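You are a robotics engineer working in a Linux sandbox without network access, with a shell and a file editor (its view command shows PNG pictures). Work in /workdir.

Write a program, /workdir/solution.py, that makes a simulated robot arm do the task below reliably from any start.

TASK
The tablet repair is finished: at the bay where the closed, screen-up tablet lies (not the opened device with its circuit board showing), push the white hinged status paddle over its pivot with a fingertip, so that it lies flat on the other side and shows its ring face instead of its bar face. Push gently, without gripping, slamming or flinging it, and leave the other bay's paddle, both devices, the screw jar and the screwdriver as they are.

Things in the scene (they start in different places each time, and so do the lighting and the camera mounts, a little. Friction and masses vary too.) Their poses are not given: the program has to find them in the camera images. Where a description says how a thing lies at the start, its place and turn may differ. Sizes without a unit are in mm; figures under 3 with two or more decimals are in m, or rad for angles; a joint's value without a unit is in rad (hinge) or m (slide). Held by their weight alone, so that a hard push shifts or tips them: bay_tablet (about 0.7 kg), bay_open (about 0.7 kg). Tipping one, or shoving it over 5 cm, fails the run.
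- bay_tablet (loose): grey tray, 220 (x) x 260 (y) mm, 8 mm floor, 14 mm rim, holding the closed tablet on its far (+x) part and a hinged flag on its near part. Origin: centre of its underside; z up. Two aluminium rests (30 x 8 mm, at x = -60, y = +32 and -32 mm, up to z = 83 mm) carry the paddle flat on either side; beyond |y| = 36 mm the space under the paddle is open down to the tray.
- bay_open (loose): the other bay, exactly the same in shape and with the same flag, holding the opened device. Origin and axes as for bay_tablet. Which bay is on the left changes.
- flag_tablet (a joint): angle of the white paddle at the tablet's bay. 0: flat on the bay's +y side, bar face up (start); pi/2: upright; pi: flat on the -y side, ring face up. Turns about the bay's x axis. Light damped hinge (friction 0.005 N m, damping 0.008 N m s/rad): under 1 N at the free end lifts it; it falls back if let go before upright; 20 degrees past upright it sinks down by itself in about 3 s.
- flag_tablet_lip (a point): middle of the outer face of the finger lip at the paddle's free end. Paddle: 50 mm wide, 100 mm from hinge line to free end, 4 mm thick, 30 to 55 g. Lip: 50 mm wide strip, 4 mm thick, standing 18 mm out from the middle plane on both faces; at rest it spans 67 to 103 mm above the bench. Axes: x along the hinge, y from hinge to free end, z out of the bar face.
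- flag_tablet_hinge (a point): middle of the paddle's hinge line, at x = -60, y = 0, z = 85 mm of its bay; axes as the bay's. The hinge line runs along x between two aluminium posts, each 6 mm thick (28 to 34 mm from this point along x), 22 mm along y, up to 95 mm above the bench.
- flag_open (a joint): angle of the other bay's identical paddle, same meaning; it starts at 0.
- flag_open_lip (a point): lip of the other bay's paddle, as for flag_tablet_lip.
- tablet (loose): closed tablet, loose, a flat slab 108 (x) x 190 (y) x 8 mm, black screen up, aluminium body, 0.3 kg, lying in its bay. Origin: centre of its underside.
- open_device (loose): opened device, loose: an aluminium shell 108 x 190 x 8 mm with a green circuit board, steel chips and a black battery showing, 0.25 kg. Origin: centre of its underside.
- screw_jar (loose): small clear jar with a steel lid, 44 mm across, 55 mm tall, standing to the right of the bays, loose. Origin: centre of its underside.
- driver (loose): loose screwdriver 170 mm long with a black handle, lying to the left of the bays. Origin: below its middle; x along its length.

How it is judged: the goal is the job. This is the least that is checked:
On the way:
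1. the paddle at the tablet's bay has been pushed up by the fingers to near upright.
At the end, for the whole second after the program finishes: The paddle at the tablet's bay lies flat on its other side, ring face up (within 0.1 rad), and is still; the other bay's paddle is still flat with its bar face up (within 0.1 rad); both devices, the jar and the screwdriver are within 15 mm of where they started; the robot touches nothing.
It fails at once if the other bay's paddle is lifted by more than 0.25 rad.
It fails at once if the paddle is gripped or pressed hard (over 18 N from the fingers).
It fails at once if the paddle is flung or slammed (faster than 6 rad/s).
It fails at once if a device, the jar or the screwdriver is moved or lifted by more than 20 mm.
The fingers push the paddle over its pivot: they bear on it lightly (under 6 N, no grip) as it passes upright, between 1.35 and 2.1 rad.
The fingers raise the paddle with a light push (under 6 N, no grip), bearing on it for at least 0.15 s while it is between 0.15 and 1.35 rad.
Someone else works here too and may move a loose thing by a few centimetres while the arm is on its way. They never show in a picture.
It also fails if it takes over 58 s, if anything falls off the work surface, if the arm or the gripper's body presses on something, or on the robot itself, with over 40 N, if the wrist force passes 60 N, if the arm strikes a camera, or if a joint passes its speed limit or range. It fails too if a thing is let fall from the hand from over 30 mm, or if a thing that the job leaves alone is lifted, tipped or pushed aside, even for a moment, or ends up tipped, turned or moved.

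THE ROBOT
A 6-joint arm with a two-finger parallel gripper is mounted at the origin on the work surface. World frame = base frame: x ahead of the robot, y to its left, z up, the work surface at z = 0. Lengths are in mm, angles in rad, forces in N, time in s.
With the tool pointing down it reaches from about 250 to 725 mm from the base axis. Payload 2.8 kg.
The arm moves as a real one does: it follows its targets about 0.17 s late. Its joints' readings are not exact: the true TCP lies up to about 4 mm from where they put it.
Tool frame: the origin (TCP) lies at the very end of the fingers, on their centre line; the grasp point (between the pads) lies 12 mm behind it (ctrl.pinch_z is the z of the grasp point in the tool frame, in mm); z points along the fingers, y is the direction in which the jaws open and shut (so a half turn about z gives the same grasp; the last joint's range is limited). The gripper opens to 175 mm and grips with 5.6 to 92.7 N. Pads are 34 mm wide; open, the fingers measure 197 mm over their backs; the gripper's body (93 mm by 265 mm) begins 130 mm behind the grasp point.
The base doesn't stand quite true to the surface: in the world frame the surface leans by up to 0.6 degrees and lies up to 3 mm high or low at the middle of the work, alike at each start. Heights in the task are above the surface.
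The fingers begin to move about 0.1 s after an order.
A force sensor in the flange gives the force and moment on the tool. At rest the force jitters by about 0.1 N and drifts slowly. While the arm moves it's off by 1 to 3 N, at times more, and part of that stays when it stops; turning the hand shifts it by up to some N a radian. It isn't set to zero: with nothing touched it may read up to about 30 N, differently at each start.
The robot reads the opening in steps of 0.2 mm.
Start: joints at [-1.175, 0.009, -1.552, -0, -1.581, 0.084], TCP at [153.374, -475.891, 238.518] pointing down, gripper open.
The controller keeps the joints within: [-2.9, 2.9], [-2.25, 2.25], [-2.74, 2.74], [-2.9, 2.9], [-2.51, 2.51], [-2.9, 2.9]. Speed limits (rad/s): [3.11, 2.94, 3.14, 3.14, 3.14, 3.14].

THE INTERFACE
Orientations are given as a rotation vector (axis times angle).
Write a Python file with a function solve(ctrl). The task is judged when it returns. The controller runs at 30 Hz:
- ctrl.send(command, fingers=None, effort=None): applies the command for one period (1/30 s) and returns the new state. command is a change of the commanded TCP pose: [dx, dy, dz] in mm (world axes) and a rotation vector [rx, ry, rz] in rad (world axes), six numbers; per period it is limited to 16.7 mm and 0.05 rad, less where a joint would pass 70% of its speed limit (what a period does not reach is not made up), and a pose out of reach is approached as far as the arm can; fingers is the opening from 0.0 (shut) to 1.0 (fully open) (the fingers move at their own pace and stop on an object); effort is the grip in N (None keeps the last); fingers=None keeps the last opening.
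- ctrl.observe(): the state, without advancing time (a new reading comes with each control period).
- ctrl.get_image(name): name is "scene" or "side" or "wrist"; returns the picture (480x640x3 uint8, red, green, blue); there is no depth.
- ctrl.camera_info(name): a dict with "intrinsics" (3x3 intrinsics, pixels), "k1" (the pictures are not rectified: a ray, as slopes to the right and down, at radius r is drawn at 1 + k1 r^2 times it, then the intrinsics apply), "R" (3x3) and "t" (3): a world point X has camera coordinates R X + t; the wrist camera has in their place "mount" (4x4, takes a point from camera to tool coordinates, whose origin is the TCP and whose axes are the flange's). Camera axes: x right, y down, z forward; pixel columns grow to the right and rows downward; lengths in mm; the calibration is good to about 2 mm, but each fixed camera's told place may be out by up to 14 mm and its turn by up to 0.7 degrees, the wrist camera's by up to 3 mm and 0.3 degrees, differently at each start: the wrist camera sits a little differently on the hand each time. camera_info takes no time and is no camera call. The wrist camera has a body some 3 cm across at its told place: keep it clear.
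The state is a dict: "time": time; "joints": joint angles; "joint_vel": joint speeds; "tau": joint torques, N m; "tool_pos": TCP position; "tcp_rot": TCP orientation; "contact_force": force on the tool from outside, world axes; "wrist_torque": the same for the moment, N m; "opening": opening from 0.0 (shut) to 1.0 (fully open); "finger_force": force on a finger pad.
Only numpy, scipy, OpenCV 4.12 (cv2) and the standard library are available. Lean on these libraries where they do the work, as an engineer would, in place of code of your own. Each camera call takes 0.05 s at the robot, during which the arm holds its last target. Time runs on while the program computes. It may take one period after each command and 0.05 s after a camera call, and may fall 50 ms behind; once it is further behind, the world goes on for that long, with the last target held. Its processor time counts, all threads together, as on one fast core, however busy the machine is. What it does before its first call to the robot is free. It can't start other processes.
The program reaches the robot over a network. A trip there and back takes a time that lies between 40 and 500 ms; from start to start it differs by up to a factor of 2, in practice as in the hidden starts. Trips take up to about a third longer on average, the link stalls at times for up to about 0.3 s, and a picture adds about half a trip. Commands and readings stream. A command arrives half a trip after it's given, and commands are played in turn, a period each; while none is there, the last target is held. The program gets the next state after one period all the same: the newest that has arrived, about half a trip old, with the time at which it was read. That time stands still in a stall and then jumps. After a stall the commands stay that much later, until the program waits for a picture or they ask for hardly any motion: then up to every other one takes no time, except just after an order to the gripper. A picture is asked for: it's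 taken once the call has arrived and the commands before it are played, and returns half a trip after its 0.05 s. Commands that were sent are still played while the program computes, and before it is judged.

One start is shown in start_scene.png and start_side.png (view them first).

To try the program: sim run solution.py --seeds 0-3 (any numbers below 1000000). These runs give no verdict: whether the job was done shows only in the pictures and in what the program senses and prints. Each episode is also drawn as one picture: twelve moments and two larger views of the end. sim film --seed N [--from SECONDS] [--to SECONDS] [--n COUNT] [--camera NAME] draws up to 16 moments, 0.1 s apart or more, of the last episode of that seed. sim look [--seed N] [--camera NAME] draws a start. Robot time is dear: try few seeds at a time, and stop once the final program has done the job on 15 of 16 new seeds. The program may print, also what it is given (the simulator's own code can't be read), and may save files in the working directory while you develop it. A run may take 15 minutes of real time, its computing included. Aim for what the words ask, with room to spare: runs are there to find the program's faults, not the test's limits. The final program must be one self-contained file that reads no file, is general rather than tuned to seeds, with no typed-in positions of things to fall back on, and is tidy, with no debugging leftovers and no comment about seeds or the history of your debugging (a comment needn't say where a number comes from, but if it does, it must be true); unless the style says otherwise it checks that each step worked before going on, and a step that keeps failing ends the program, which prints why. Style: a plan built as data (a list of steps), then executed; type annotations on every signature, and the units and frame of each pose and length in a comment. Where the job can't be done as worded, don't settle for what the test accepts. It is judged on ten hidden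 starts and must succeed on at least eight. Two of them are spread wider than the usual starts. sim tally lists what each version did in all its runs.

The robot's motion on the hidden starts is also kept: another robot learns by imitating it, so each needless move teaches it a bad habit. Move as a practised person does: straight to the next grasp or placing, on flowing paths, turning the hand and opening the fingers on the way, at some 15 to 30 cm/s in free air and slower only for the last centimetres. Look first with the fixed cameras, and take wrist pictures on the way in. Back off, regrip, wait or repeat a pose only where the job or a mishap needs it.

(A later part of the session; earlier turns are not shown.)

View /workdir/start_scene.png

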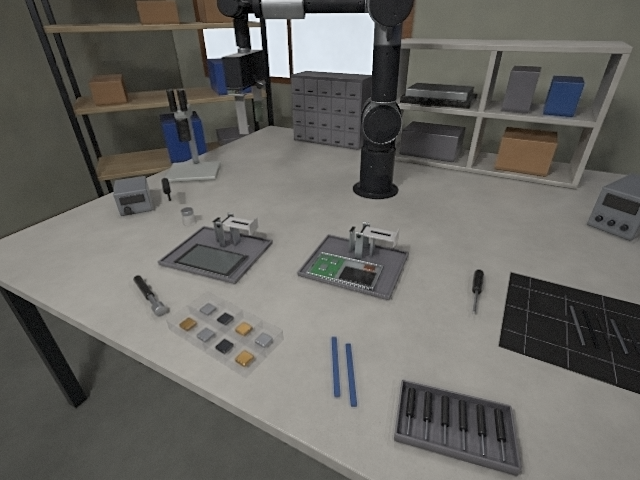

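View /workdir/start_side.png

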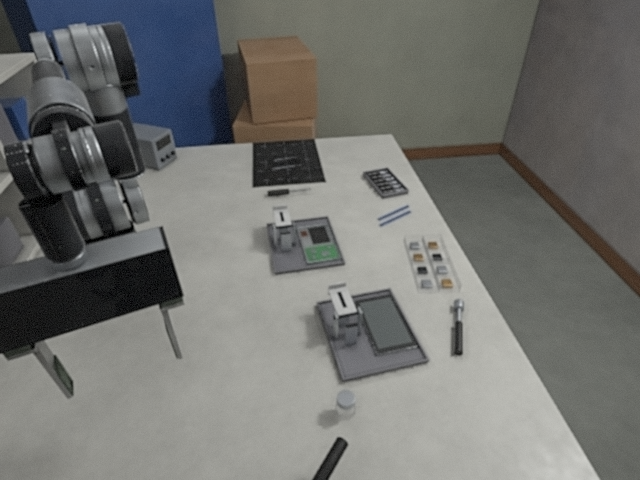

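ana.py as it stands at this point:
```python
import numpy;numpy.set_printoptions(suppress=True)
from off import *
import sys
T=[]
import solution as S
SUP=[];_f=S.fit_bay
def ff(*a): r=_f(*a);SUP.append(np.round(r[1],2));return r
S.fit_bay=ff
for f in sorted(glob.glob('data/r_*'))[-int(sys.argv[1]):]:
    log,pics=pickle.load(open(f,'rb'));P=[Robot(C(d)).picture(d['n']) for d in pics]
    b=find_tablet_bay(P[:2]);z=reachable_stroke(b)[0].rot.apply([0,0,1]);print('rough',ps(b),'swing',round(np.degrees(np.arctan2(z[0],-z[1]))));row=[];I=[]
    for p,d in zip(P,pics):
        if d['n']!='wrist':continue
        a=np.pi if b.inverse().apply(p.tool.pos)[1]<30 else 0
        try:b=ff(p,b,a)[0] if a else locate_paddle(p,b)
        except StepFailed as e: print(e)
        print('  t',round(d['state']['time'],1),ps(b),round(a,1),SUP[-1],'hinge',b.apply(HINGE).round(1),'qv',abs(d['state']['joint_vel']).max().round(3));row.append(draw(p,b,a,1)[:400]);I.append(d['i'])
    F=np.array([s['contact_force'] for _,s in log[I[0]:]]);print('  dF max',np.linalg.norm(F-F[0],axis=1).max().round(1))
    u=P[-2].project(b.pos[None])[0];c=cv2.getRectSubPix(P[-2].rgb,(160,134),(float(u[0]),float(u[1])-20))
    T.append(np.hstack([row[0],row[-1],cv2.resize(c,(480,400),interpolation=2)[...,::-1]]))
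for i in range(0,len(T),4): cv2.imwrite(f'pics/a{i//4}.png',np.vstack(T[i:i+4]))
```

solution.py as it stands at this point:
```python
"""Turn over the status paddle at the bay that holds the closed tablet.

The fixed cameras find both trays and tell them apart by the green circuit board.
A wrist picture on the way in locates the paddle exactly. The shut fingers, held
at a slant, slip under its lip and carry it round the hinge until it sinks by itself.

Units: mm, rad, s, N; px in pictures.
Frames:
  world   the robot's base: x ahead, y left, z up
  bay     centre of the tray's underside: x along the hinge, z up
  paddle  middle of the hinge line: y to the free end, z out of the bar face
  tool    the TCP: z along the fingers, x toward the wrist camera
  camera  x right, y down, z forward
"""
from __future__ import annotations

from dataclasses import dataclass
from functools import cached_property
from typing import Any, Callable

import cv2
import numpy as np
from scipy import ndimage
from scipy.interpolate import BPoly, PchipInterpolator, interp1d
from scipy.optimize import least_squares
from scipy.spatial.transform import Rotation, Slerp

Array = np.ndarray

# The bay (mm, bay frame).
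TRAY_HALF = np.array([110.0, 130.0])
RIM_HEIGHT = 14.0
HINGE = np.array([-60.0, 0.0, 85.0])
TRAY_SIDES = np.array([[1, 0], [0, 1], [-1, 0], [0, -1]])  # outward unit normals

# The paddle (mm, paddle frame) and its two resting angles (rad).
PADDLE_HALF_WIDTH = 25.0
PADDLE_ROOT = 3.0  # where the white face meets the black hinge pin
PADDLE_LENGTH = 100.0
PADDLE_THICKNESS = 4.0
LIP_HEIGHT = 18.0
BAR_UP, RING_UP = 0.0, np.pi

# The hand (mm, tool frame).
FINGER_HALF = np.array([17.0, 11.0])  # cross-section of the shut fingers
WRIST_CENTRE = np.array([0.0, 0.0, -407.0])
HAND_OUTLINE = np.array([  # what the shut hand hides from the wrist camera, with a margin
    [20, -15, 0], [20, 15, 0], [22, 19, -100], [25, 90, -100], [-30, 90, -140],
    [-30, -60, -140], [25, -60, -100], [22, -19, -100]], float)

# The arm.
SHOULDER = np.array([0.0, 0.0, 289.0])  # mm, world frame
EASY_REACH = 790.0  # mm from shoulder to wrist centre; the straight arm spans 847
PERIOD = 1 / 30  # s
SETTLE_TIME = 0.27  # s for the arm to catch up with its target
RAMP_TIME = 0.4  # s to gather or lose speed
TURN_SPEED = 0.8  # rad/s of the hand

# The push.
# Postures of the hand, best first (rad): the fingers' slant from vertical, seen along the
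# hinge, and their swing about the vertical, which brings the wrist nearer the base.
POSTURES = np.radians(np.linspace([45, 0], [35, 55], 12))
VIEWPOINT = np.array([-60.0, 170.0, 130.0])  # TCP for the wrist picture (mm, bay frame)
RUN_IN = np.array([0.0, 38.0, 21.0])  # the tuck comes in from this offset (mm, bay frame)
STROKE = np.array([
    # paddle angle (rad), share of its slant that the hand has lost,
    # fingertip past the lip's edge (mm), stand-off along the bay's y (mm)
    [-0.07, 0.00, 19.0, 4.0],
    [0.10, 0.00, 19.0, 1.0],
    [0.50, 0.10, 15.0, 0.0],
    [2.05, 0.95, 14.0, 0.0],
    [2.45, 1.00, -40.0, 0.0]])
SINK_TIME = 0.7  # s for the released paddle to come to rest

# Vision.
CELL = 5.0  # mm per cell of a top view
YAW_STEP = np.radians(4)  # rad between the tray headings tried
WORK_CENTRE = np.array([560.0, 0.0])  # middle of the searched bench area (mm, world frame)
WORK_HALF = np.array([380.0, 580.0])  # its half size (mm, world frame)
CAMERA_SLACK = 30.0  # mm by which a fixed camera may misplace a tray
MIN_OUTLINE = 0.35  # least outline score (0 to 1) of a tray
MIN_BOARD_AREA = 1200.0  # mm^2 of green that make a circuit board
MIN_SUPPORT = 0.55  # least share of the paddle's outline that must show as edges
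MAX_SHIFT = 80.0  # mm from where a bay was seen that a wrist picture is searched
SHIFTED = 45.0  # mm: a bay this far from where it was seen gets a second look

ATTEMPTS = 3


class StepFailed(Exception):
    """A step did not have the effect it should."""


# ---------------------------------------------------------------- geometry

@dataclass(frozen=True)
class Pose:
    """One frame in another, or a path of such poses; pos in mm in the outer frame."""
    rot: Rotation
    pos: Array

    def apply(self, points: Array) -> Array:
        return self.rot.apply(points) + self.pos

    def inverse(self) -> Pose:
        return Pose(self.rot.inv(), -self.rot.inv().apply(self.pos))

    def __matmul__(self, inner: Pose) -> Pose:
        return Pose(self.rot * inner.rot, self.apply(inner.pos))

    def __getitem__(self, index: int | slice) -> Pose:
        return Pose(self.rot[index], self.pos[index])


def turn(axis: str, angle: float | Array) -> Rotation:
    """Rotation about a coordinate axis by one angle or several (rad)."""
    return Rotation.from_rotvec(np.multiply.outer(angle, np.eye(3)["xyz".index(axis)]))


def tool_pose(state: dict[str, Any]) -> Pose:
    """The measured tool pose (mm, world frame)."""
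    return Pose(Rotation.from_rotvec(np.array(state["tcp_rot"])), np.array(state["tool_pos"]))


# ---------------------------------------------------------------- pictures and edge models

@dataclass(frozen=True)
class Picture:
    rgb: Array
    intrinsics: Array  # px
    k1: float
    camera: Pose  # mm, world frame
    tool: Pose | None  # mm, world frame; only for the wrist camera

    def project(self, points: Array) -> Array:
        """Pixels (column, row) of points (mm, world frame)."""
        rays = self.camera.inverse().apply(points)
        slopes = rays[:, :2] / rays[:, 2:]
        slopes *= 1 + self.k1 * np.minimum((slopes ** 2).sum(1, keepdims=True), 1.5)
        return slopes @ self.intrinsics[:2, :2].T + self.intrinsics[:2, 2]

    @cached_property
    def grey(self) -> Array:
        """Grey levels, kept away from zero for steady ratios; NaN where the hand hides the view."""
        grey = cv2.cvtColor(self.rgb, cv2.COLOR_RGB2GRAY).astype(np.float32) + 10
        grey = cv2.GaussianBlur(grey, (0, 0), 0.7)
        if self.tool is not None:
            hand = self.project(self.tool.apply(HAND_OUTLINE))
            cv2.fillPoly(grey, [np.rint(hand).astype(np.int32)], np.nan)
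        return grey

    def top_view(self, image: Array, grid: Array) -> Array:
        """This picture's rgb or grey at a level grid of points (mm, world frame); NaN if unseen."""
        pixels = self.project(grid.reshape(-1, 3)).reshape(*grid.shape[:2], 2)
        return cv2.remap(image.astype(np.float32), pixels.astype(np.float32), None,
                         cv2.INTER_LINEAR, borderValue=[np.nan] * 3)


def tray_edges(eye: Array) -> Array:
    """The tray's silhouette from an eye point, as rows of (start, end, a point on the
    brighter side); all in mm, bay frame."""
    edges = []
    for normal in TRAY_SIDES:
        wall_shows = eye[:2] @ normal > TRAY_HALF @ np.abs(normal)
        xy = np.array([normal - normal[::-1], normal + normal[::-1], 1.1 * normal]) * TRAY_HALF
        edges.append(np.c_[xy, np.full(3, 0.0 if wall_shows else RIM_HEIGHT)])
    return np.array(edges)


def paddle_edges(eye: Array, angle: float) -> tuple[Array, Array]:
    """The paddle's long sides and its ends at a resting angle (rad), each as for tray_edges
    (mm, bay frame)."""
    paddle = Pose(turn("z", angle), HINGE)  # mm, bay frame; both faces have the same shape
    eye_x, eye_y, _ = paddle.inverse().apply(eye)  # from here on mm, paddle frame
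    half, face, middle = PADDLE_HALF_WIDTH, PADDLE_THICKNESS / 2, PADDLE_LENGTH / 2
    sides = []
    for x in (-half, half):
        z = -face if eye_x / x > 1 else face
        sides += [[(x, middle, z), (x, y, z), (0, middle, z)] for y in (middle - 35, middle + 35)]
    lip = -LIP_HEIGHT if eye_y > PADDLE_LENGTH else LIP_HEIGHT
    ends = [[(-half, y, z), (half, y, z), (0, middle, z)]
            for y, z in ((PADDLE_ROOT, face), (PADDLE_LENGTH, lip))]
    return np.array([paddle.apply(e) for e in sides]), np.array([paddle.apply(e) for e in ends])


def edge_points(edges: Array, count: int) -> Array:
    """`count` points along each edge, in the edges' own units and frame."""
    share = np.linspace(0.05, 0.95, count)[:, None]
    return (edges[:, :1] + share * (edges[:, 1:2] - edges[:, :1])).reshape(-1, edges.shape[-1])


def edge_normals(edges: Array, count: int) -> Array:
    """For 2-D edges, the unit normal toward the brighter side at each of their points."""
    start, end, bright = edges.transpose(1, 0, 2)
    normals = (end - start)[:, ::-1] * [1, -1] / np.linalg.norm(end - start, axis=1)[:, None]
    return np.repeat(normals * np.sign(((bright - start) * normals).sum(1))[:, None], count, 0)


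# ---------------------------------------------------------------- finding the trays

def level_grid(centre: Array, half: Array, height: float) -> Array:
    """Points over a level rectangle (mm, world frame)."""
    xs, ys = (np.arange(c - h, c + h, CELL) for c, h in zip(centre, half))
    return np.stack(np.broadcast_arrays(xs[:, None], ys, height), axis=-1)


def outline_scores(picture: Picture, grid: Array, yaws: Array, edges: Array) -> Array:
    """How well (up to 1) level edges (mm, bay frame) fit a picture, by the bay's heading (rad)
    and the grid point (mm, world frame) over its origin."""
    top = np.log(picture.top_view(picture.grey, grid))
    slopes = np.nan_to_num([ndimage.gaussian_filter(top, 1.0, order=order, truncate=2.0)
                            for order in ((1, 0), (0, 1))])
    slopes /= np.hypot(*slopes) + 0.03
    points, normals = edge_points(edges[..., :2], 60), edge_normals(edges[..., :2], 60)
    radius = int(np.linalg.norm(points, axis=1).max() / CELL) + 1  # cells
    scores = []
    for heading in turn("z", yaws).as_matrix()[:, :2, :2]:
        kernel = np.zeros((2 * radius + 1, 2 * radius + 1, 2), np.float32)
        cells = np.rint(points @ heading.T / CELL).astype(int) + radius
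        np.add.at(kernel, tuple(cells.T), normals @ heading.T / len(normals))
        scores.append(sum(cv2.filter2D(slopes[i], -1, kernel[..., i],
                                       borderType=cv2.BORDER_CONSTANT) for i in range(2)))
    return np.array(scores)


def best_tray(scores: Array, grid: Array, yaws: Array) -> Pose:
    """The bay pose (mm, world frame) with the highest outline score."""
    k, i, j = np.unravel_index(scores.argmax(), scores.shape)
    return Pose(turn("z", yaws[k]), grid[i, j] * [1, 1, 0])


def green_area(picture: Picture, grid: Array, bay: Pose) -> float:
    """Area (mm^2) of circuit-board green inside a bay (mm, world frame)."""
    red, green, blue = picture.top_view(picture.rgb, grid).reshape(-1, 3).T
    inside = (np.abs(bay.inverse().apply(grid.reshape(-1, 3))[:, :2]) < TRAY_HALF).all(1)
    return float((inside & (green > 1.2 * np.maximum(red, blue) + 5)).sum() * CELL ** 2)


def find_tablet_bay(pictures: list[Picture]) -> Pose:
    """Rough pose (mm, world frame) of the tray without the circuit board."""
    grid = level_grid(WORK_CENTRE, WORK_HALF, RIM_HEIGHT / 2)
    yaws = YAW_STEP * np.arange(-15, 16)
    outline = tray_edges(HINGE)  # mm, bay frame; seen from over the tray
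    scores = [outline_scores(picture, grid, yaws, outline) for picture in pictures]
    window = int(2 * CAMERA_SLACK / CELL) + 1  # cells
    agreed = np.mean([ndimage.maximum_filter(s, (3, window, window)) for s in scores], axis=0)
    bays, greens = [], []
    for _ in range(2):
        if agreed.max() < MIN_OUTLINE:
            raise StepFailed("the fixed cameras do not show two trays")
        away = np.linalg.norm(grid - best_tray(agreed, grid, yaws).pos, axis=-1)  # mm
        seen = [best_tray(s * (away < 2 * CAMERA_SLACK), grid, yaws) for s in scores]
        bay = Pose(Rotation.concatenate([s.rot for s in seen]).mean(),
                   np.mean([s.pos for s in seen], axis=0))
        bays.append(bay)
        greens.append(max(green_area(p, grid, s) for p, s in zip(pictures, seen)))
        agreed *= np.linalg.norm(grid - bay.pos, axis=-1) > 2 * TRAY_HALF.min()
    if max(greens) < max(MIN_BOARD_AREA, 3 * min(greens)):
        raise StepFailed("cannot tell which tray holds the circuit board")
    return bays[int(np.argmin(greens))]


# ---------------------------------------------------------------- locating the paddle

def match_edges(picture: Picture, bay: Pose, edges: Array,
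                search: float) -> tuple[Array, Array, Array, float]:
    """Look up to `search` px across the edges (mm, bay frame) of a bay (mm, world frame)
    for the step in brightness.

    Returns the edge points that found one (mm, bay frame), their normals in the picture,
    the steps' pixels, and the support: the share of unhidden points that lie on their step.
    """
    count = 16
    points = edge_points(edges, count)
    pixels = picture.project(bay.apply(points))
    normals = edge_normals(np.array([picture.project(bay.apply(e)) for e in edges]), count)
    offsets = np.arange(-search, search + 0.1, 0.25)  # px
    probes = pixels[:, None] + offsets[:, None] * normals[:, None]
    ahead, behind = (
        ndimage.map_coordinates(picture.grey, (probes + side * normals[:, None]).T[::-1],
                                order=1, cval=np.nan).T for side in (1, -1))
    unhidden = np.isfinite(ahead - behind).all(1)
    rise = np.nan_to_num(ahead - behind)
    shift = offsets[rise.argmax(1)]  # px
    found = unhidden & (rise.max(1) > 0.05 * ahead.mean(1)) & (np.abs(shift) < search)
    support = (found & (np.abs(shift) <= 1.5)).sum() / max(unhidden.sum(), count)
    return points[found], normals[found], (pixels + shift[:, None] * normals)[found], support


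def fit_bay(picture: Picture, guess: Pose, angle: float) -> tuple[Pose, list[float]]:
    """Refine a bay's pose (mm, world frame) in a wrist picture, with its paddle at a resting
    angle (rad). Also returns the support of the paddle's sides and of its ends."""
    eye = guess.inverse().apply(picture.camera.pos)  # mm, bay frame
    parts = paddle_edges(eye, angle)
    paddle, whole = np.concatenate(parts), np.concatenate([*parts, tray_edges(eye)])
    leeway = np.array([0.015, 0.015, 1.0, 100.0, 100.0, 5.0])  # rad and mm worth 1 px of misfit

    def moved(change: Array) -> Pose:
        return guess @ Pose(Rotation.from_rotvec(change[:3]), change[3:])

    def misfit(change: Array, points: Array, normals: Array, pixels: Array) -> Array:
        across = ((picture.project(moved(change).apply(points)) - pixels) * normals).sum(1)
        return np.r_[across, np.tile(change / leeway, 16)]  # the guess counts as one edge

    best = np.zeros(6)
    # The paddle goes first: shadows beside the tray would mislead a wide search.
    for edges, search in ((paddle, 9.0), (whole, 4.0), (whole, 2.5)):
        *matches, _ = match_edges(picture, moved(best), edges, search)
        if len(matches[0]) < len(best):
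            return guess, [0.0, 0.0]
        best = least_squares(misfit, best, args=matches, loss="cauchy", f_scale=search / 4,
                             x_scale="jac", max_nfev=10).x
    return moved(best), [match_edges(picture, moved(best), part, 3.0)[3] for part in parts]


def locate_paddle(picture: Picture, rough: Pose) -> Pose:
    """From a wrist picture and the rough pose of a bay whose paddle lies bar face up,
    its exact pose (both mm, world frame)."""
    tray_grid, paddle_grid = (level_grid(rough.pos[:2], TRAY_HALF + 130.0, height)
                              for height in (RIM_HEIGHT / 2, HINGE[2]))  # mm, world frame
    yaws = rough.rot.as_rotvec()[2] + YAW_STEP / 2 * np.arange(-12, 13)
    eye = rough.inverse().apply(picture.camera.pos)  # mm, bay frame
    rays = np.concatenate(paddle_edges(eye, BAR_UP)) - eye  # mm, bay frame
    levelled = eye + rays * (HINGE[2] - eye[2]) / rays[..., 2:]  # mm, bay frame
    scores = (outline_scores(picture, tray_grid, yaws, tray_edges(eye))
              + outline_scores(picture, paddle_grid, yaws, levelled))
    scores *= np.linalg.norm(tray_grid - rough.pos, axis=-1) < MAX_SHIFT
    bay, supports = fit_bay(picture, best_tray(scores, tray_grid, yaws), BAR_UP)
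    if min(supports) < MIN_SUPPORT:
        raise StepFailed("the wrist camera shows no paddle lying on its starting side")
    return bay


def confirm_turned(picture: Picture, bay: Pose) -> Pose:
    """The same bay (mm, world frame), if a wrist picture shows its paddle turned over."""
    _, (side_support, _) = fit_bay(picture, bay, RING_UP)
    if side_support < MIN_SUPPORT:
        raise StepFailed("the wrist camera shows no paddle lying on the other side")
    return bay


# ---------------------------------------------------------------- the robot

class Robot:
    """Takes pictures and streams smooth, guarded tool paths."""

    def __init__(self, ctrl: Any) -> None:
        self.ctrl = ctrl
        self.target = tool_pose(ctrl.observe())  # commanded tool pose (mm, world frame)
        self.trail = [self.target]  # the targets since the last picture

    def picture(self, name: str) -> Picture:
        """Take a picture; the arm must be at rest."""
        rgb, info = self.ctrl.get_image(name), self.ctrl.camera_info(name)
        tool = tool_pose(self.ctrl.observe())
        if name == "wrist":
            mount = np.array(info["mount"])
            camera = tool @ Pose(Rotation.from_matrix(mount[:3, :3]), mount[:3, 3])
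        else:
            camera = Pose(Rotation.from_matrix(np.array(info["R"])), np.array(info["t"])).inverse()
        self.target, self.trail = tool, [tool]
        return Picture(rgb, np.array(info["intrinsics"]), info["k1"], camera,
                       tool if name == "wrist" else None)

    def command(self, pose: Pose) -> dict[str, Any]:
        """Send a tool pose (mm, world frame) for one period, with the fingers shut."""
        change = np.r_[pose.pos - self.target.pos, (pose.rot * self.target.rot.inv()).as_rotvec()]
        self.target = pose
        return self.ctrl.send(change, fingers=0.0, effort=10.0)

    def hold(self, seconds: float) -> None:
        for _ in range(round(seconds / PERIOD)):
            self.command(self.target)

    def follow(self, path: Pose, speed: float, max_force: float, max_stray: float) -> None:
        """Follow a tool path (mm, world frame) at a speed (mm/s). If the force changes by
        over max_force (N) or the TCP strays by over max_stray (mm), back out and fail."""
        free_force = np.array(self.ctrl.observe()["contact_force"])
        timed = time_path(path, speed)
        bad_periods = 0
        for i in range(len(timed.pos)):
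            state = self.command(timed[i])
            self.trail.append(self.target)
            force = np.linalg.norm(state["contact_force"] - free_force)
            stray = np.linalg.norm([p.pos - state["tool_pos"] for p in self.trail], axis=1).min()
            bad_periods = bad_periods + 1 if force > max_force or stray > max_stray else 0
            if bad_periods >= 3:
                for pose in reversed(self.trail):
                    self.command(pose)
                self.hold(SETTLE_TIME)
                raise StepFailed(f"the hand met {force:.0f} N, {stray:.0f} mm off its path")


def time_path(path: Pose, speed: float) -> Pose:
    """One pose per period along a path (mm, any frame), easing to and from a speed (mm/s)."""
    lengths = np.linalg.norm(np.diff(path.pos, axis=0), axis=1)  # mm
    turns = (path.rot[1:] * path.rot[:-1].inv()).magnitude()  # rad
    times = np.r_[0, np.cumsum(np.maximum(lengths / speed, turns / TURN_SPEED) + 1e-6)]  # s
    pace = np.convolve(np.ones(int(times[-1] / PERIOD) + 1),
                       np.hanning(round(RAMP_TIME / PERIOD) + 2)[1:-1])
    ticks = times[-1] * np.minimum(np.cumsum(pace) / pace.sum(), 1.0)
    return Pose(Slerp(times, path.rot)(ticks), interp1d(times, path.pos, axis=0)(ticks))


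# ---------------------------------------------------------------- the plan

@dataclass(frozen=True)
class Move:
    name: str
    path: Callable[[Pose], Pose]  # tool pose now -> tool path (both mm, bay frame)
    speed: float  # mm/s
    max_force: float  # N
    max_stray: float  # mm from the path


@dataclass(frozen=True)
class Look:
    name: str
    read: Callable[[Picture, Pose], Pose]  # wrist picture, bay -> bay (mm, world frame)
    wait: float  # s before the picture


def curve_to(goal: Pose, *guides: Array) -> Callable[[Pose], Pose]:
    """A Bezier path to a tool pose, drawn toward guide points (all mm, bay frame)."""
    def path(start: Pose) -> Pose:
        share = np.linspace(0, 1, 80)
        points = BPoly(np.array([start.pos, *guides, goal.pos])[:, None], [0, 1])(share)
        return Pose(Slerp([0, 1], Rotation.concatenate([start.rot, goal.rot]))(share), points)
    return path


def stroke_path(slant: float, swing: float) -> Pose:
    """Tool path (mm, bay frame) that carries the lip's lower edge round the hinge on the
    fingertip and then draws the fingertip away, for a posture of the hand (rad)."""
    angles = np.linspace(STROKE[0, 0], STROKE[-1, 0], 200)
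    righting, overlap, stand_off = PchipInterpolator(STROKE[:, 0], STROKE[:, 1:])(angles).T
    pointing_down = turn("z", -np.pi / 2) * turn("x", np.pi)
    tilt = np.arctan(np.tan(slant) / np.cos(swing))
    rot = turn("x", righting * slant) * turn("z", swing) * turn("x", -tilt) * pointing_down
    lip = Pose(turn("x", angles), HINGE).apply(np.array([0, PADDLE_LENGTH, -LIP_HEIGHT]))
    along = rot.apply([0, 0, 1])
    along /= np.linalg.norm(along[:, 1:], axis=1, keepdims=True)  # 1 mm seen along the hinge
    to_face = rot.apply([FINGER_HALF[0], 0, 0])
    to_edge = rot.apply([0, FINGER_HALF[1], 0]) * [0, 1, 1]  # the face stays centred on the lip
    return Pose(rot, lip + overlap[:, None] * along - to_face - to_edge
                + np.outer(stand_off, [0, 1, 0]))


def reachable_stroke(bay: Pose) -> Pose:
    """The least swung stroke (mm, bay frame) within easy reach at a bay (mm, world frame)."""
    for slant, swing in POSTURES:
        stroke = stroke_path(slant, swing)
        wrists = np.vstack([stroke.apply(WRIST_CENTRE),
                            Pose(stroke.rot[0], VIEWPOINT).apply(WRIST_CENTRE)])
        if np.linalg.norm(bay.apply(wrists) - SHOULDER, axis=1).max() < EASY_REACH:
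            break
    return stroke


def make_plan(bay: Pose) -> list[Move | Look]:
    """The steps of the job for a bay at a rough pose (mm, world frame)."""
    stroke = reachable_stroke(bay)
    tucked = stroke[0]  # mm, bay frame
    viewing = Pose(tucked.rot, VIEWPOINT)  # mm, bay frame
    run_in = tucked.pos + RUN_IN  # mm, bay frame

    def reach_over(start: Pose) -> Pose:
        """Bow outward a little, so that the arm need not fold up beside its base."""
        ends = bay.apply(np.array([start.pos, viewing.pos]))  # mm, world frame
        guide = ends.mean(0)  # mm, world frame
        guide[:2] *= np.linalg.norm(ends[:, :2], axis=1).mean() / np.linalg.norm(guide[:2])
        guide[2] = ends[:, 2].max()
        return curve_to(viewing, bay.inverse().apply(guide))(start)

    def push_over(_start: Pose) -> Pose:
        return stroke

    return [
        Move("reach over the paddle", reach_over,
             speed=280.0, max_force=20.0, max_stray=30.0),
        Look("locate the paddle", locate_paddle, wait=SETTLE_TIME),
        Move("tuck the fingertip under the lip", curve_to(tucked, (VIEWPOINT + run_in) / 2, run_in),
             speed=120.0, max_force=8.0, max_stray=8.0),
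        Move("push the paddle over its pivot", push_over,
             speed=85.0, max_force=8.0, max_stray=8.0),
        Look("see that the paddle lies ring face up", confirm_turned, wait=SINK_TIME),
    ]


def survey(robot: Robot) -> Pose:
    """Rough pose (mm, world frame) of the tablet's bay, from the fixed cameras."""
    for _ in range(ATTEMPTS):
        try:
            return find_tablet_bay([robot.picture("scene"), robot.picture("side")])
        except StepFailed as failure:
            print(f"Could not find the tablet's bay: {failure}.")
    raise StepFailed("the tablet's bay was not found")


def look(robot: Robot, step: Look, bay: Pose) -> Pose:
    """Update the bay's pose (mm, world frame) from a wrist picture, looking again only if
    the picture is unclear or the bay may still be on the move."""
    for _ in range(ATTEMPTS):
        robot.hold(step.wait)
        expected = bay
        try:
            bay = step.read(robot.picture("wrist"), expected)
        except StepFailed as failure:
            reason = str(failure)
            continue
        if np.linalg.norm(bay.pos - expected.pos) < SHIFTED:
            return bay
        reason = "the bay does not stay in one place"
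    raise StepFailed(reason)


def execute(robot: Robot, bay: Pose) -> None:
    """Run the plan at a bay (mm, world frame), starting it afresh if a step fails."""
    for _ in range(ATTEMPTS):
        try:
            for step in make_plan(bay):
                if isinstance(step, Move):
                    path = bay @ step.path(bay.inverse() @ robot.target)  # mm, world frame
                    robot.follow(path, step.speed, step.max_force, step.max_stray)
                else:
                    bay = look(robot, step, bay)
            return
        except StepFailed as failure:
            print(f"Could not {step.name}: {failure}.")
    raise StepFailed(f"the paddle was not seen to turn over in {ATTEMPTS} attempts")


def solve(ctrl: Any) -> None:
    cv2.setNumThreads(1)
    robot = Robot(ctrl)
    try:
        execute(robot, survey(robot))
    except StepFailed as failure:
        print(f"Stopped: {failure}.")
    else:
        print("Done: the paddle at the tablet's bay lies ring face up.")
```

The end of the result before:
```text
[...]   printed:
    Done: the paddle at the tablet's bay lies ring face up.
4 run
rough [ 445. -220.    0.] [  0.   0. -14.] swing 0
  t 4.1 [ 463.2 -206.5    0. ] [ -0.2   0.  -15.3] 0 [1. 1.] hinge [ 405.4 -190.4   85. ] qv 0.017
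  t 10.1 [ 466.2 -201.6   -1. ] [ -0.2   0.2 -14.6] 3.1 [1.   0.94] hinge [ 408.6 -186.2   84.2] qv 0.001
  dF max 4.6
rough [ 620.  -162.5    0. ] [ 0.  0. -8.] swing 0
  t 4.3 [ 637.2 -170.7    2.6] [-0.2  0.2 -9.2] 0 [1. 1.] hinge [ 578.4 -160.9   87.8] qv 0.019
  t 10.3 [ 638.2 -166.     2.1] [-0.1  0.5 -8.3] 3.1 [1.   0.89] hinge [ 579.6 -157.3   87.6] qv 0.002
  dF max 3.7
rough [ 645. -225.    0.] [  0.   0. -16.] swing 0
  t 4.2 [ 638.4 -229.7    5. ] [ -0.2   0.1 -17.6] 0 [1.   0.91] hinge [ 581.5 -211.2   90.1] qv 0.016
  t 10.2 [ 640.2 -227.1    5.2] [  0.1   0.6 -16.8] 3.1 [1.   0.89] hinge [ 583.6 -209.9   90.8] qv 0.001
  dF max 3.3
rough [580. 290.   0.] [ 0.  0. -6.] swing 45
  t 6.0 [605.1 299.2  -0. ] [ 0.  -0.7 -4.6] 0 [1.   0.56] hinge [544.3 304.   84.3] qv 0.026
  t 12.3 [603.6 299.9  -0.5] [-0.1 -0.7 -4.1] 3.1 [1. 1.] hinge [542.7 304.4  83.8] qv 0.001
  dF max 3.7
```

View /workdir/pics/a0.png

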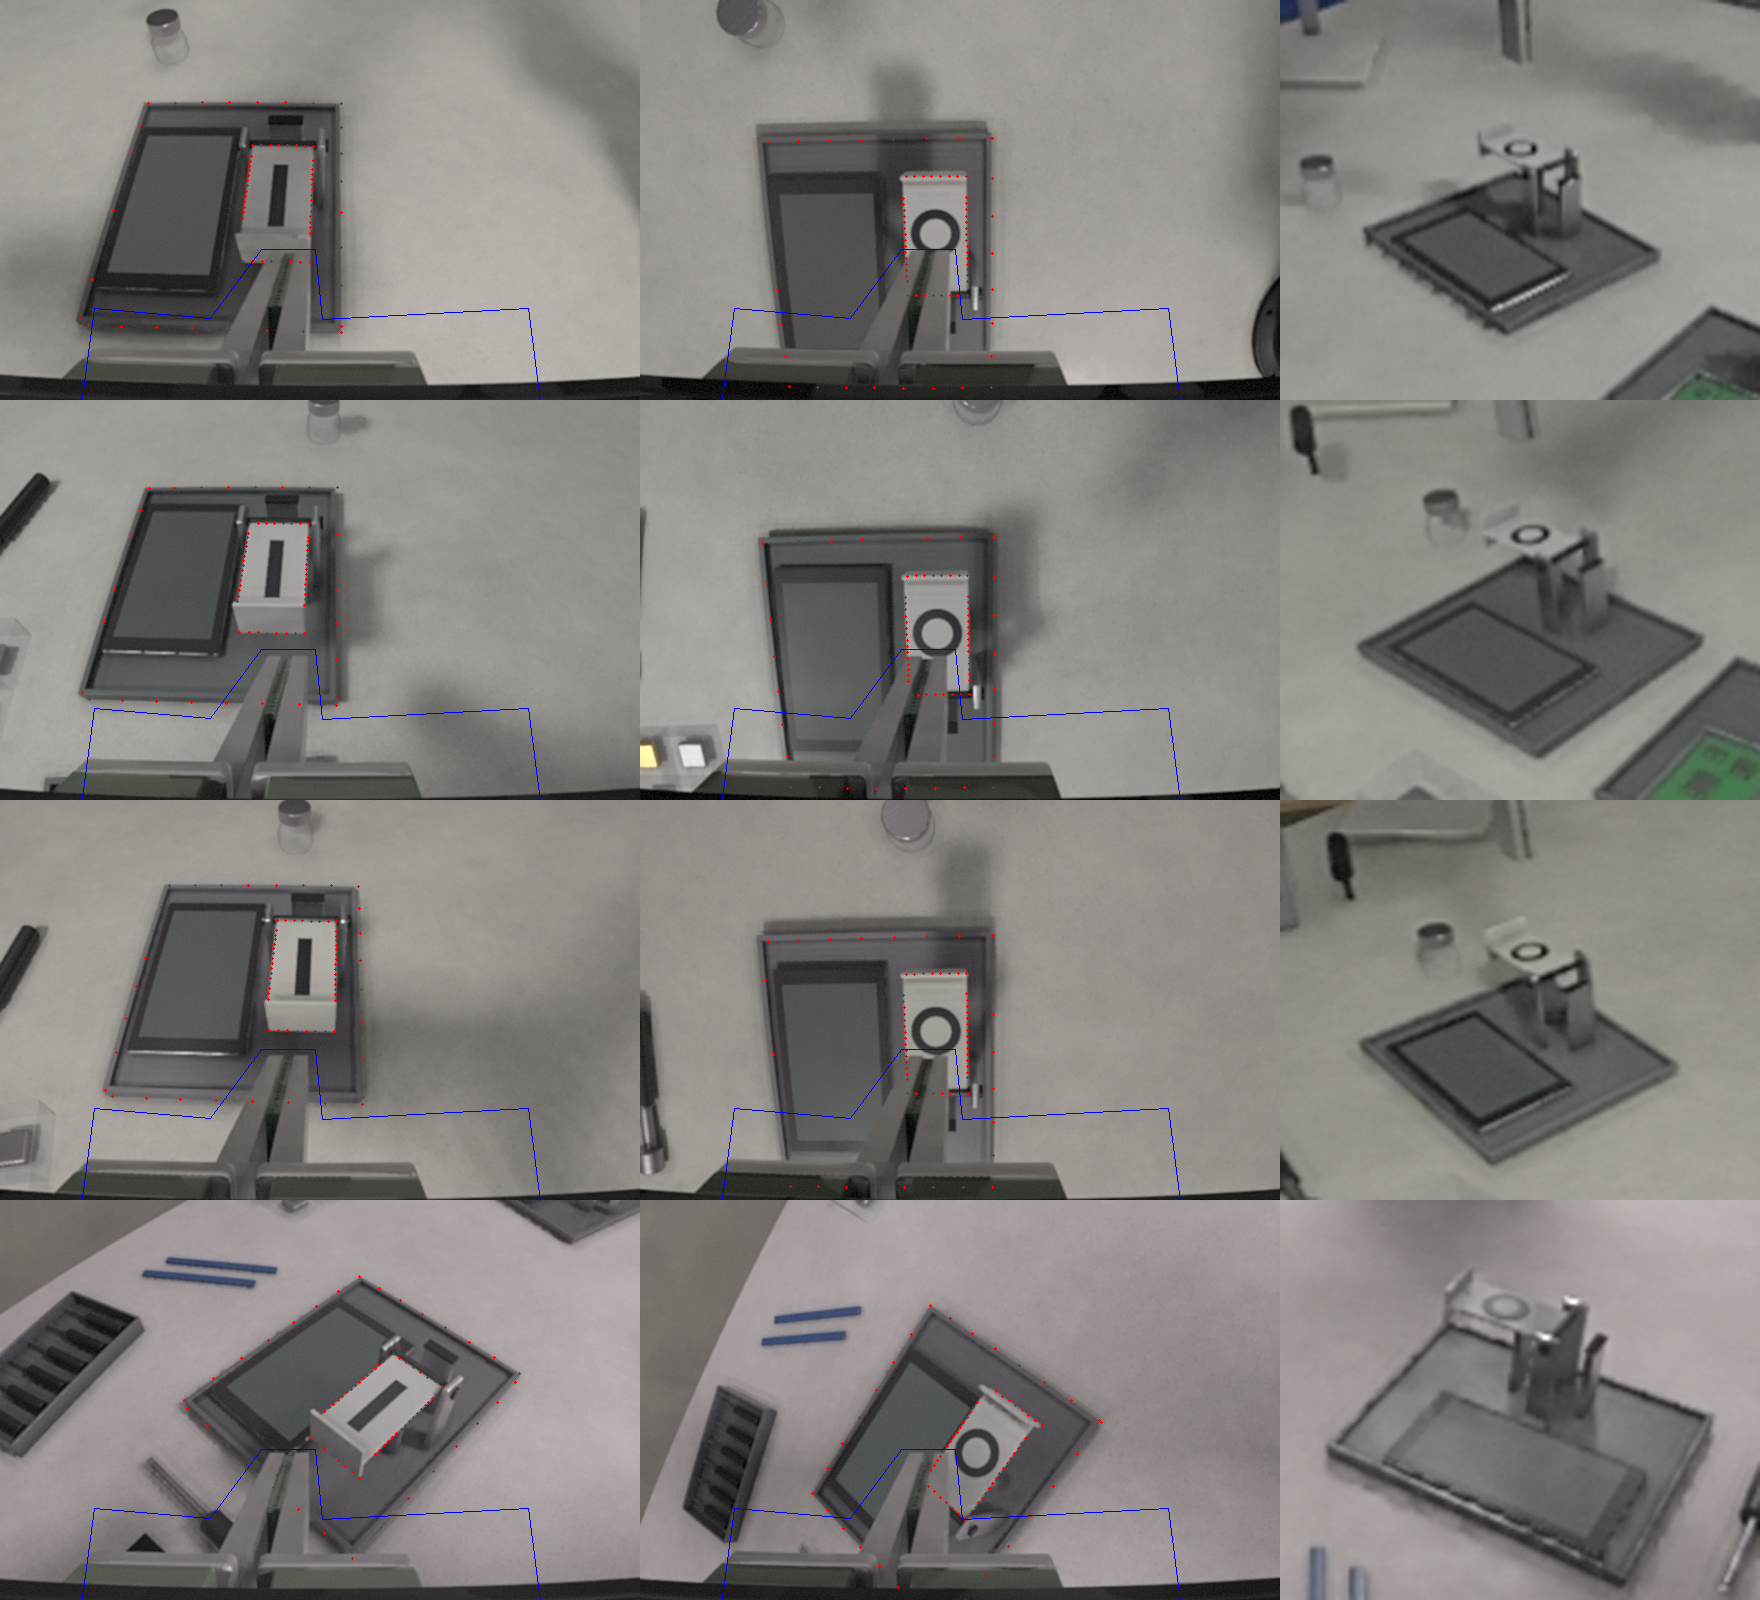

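```bash
cd /workdir; python3 - <<'E'
s=open('solution.py').read()
def rep(a,b):
    global s
    assert a in s,a
    s=s.replace(a,b)
rep("""    parts = paddle_edges(eye, angle)
    paddle, whole = np.concatenate(parts), np.concatenate([*parts, tray_edges(eye)])
""","""    sides, ends = paddle_edges(eye, angle)  # mm, bay frame
    paddle, whole = np.r_[sides, ends], np.r_[sides, ends, tray_edges(eye)]
""")
rep("    return moved(best), [match_edges(picture, moved(best), part, 3.0)[3] for part in parts]",
"""    side_support, *end_supports = (match_edges(picture, moved(best), part, 3.0)[3]
                                   for part in (sides, ends[:1], ends[1:]))
    return moved(best), [side_support, max(end_supports)]""")
rep("sides and of its ends.","sides and of its clearer end.")
open('solution.py','w').write(s)
E
python3 ana.py 6 | grep ' t '; sim tally
cat > dif.py <<'E'
import pickle,glob,cv2,numpy as np,sys
T=[]
for f in sorted(glob.glob('data/r_*'))[-int(sys.argv[1]):]:
    l,p=pickle.load(open(f,'rb'));a,b=(cv2.cvtColor(x['scene'],cv2.COLOR_RGB2GRAY)[160:370,110:560] for x in(p[0],p[-2]))
    T.append(cv2.resize(np.dstack([a,a,b]),None,fx=1.4,fy=1.4,interpolation=2))
while len(T)%3:T.append(T[0]*0)
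cv2.imwrite('pics/d.png',np.vstack([np.hstack(T[i:i+3]) for i in range(0,len(T),3)]))
E
python3 dif.py 6
```

View /workdir/pics/d.png

```text
  t 4.0 [527.7 -82.7   2.2] [-0.1 -0.6 25.1] 0 [1. 1.] hinge [ 472.5 -108.1   86.7] qv 0.017
  t 9.6 [526.8 -81.1   4.8] [-0.1 -0.7 25. ] 3.1 [1. 1.] hinge [ 471.3 -106.5   89.1] qv 0.002
  t 5.5 [545.6 238.2   0.3] [ 0.  -0.7 -8.1] 0 [1. 1.] hinge [485.3 246.6  84.6] qv 0.017
  t 11.2 [545.1 242.2  -1.4] [ 0.2  0.4 -7.5] 3.1 [1.   0.94] hinge [486.1 249.8  84. ] qv 0.003
  t 4.1 [ 463.2 -206.5    0. ] [ -0.2   0.  -15.3] 0 [1. 1.] hinge [ 405.4 -190.4   85. ] qv 0.017
  t 10.1 [ 466.2 -201.6   -1. ] [ -0.2   0.2 -14.6] 3.1 [1. 1.] hinge [ 408.6 -186.2   84.2] qv 0.001
  t 4.3 [ 637.2 -170.7    2.6] [-0.2  0.2 -9.2] 0 [1. 1.] hinge [ 578.4 -160.9   87.8] qv 0.019
  t 10.3 [ 638.2 -166.     2.1] [-0.1  0.5 -8.3] 3.1 [1. 1.] hinge [ 579.6 -157.3   87.6] qv 0.002
  t 4.2 [ 638.4 -229.7    5. ] [ -0.2   0.1 -17.6] 0 [1. 1.] hinge [ 581.5 -211.2   90.1] qv 0.016
  t 10.2 [ 640.2 -227.1    5.2] [  0.1   0.6 -16.8] 3.1 [1. 1.] hinge [ 583.6 -209.9   90.8] qv 0.001
  t 6.0 [605.1 299.2  -0. ] [ 0.  -0.7 -4.6] 0 [1. 1.] hinge [544.3 304.   84.3] qv 0.026
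  t 12.3 [603.6 299.9  -0.5] [-0.1 -0.7 -4.1] 3.1 [1. 1.] hinge [542.7 304.4  83.8] qv 0.001
version 1, grab.py: 1 runs, on seeds 0; peak wrist force 0 N, highest fall 0 mm, largest shift of a thing to be left alone 0 mm
version 2, grab.py: 11 runs, on seeds 1-11; peak wrist force 0 N, highest fall 0 mm, largest shift of a thing to be left alone 0 mm
version 3, probe.py: 1 runs, on seeds 0; peak wrist force 2 N, highest fall 0 mm, largest shift of a thing to be left alone 0 mm
version 4, dev.py: 2 runs, on seeds 0-1; peak wrist force 2 N, highest fall 0 mm, largest shift of a thing to be left alone 1 mm
version 5, dev.py: 4 runs, on seeds 3-5,7; peak wrist force 3 N, highest fall 0 mm, largest shift of a thing to be left alone 2 mm
The program as it stands hasn't run.
```

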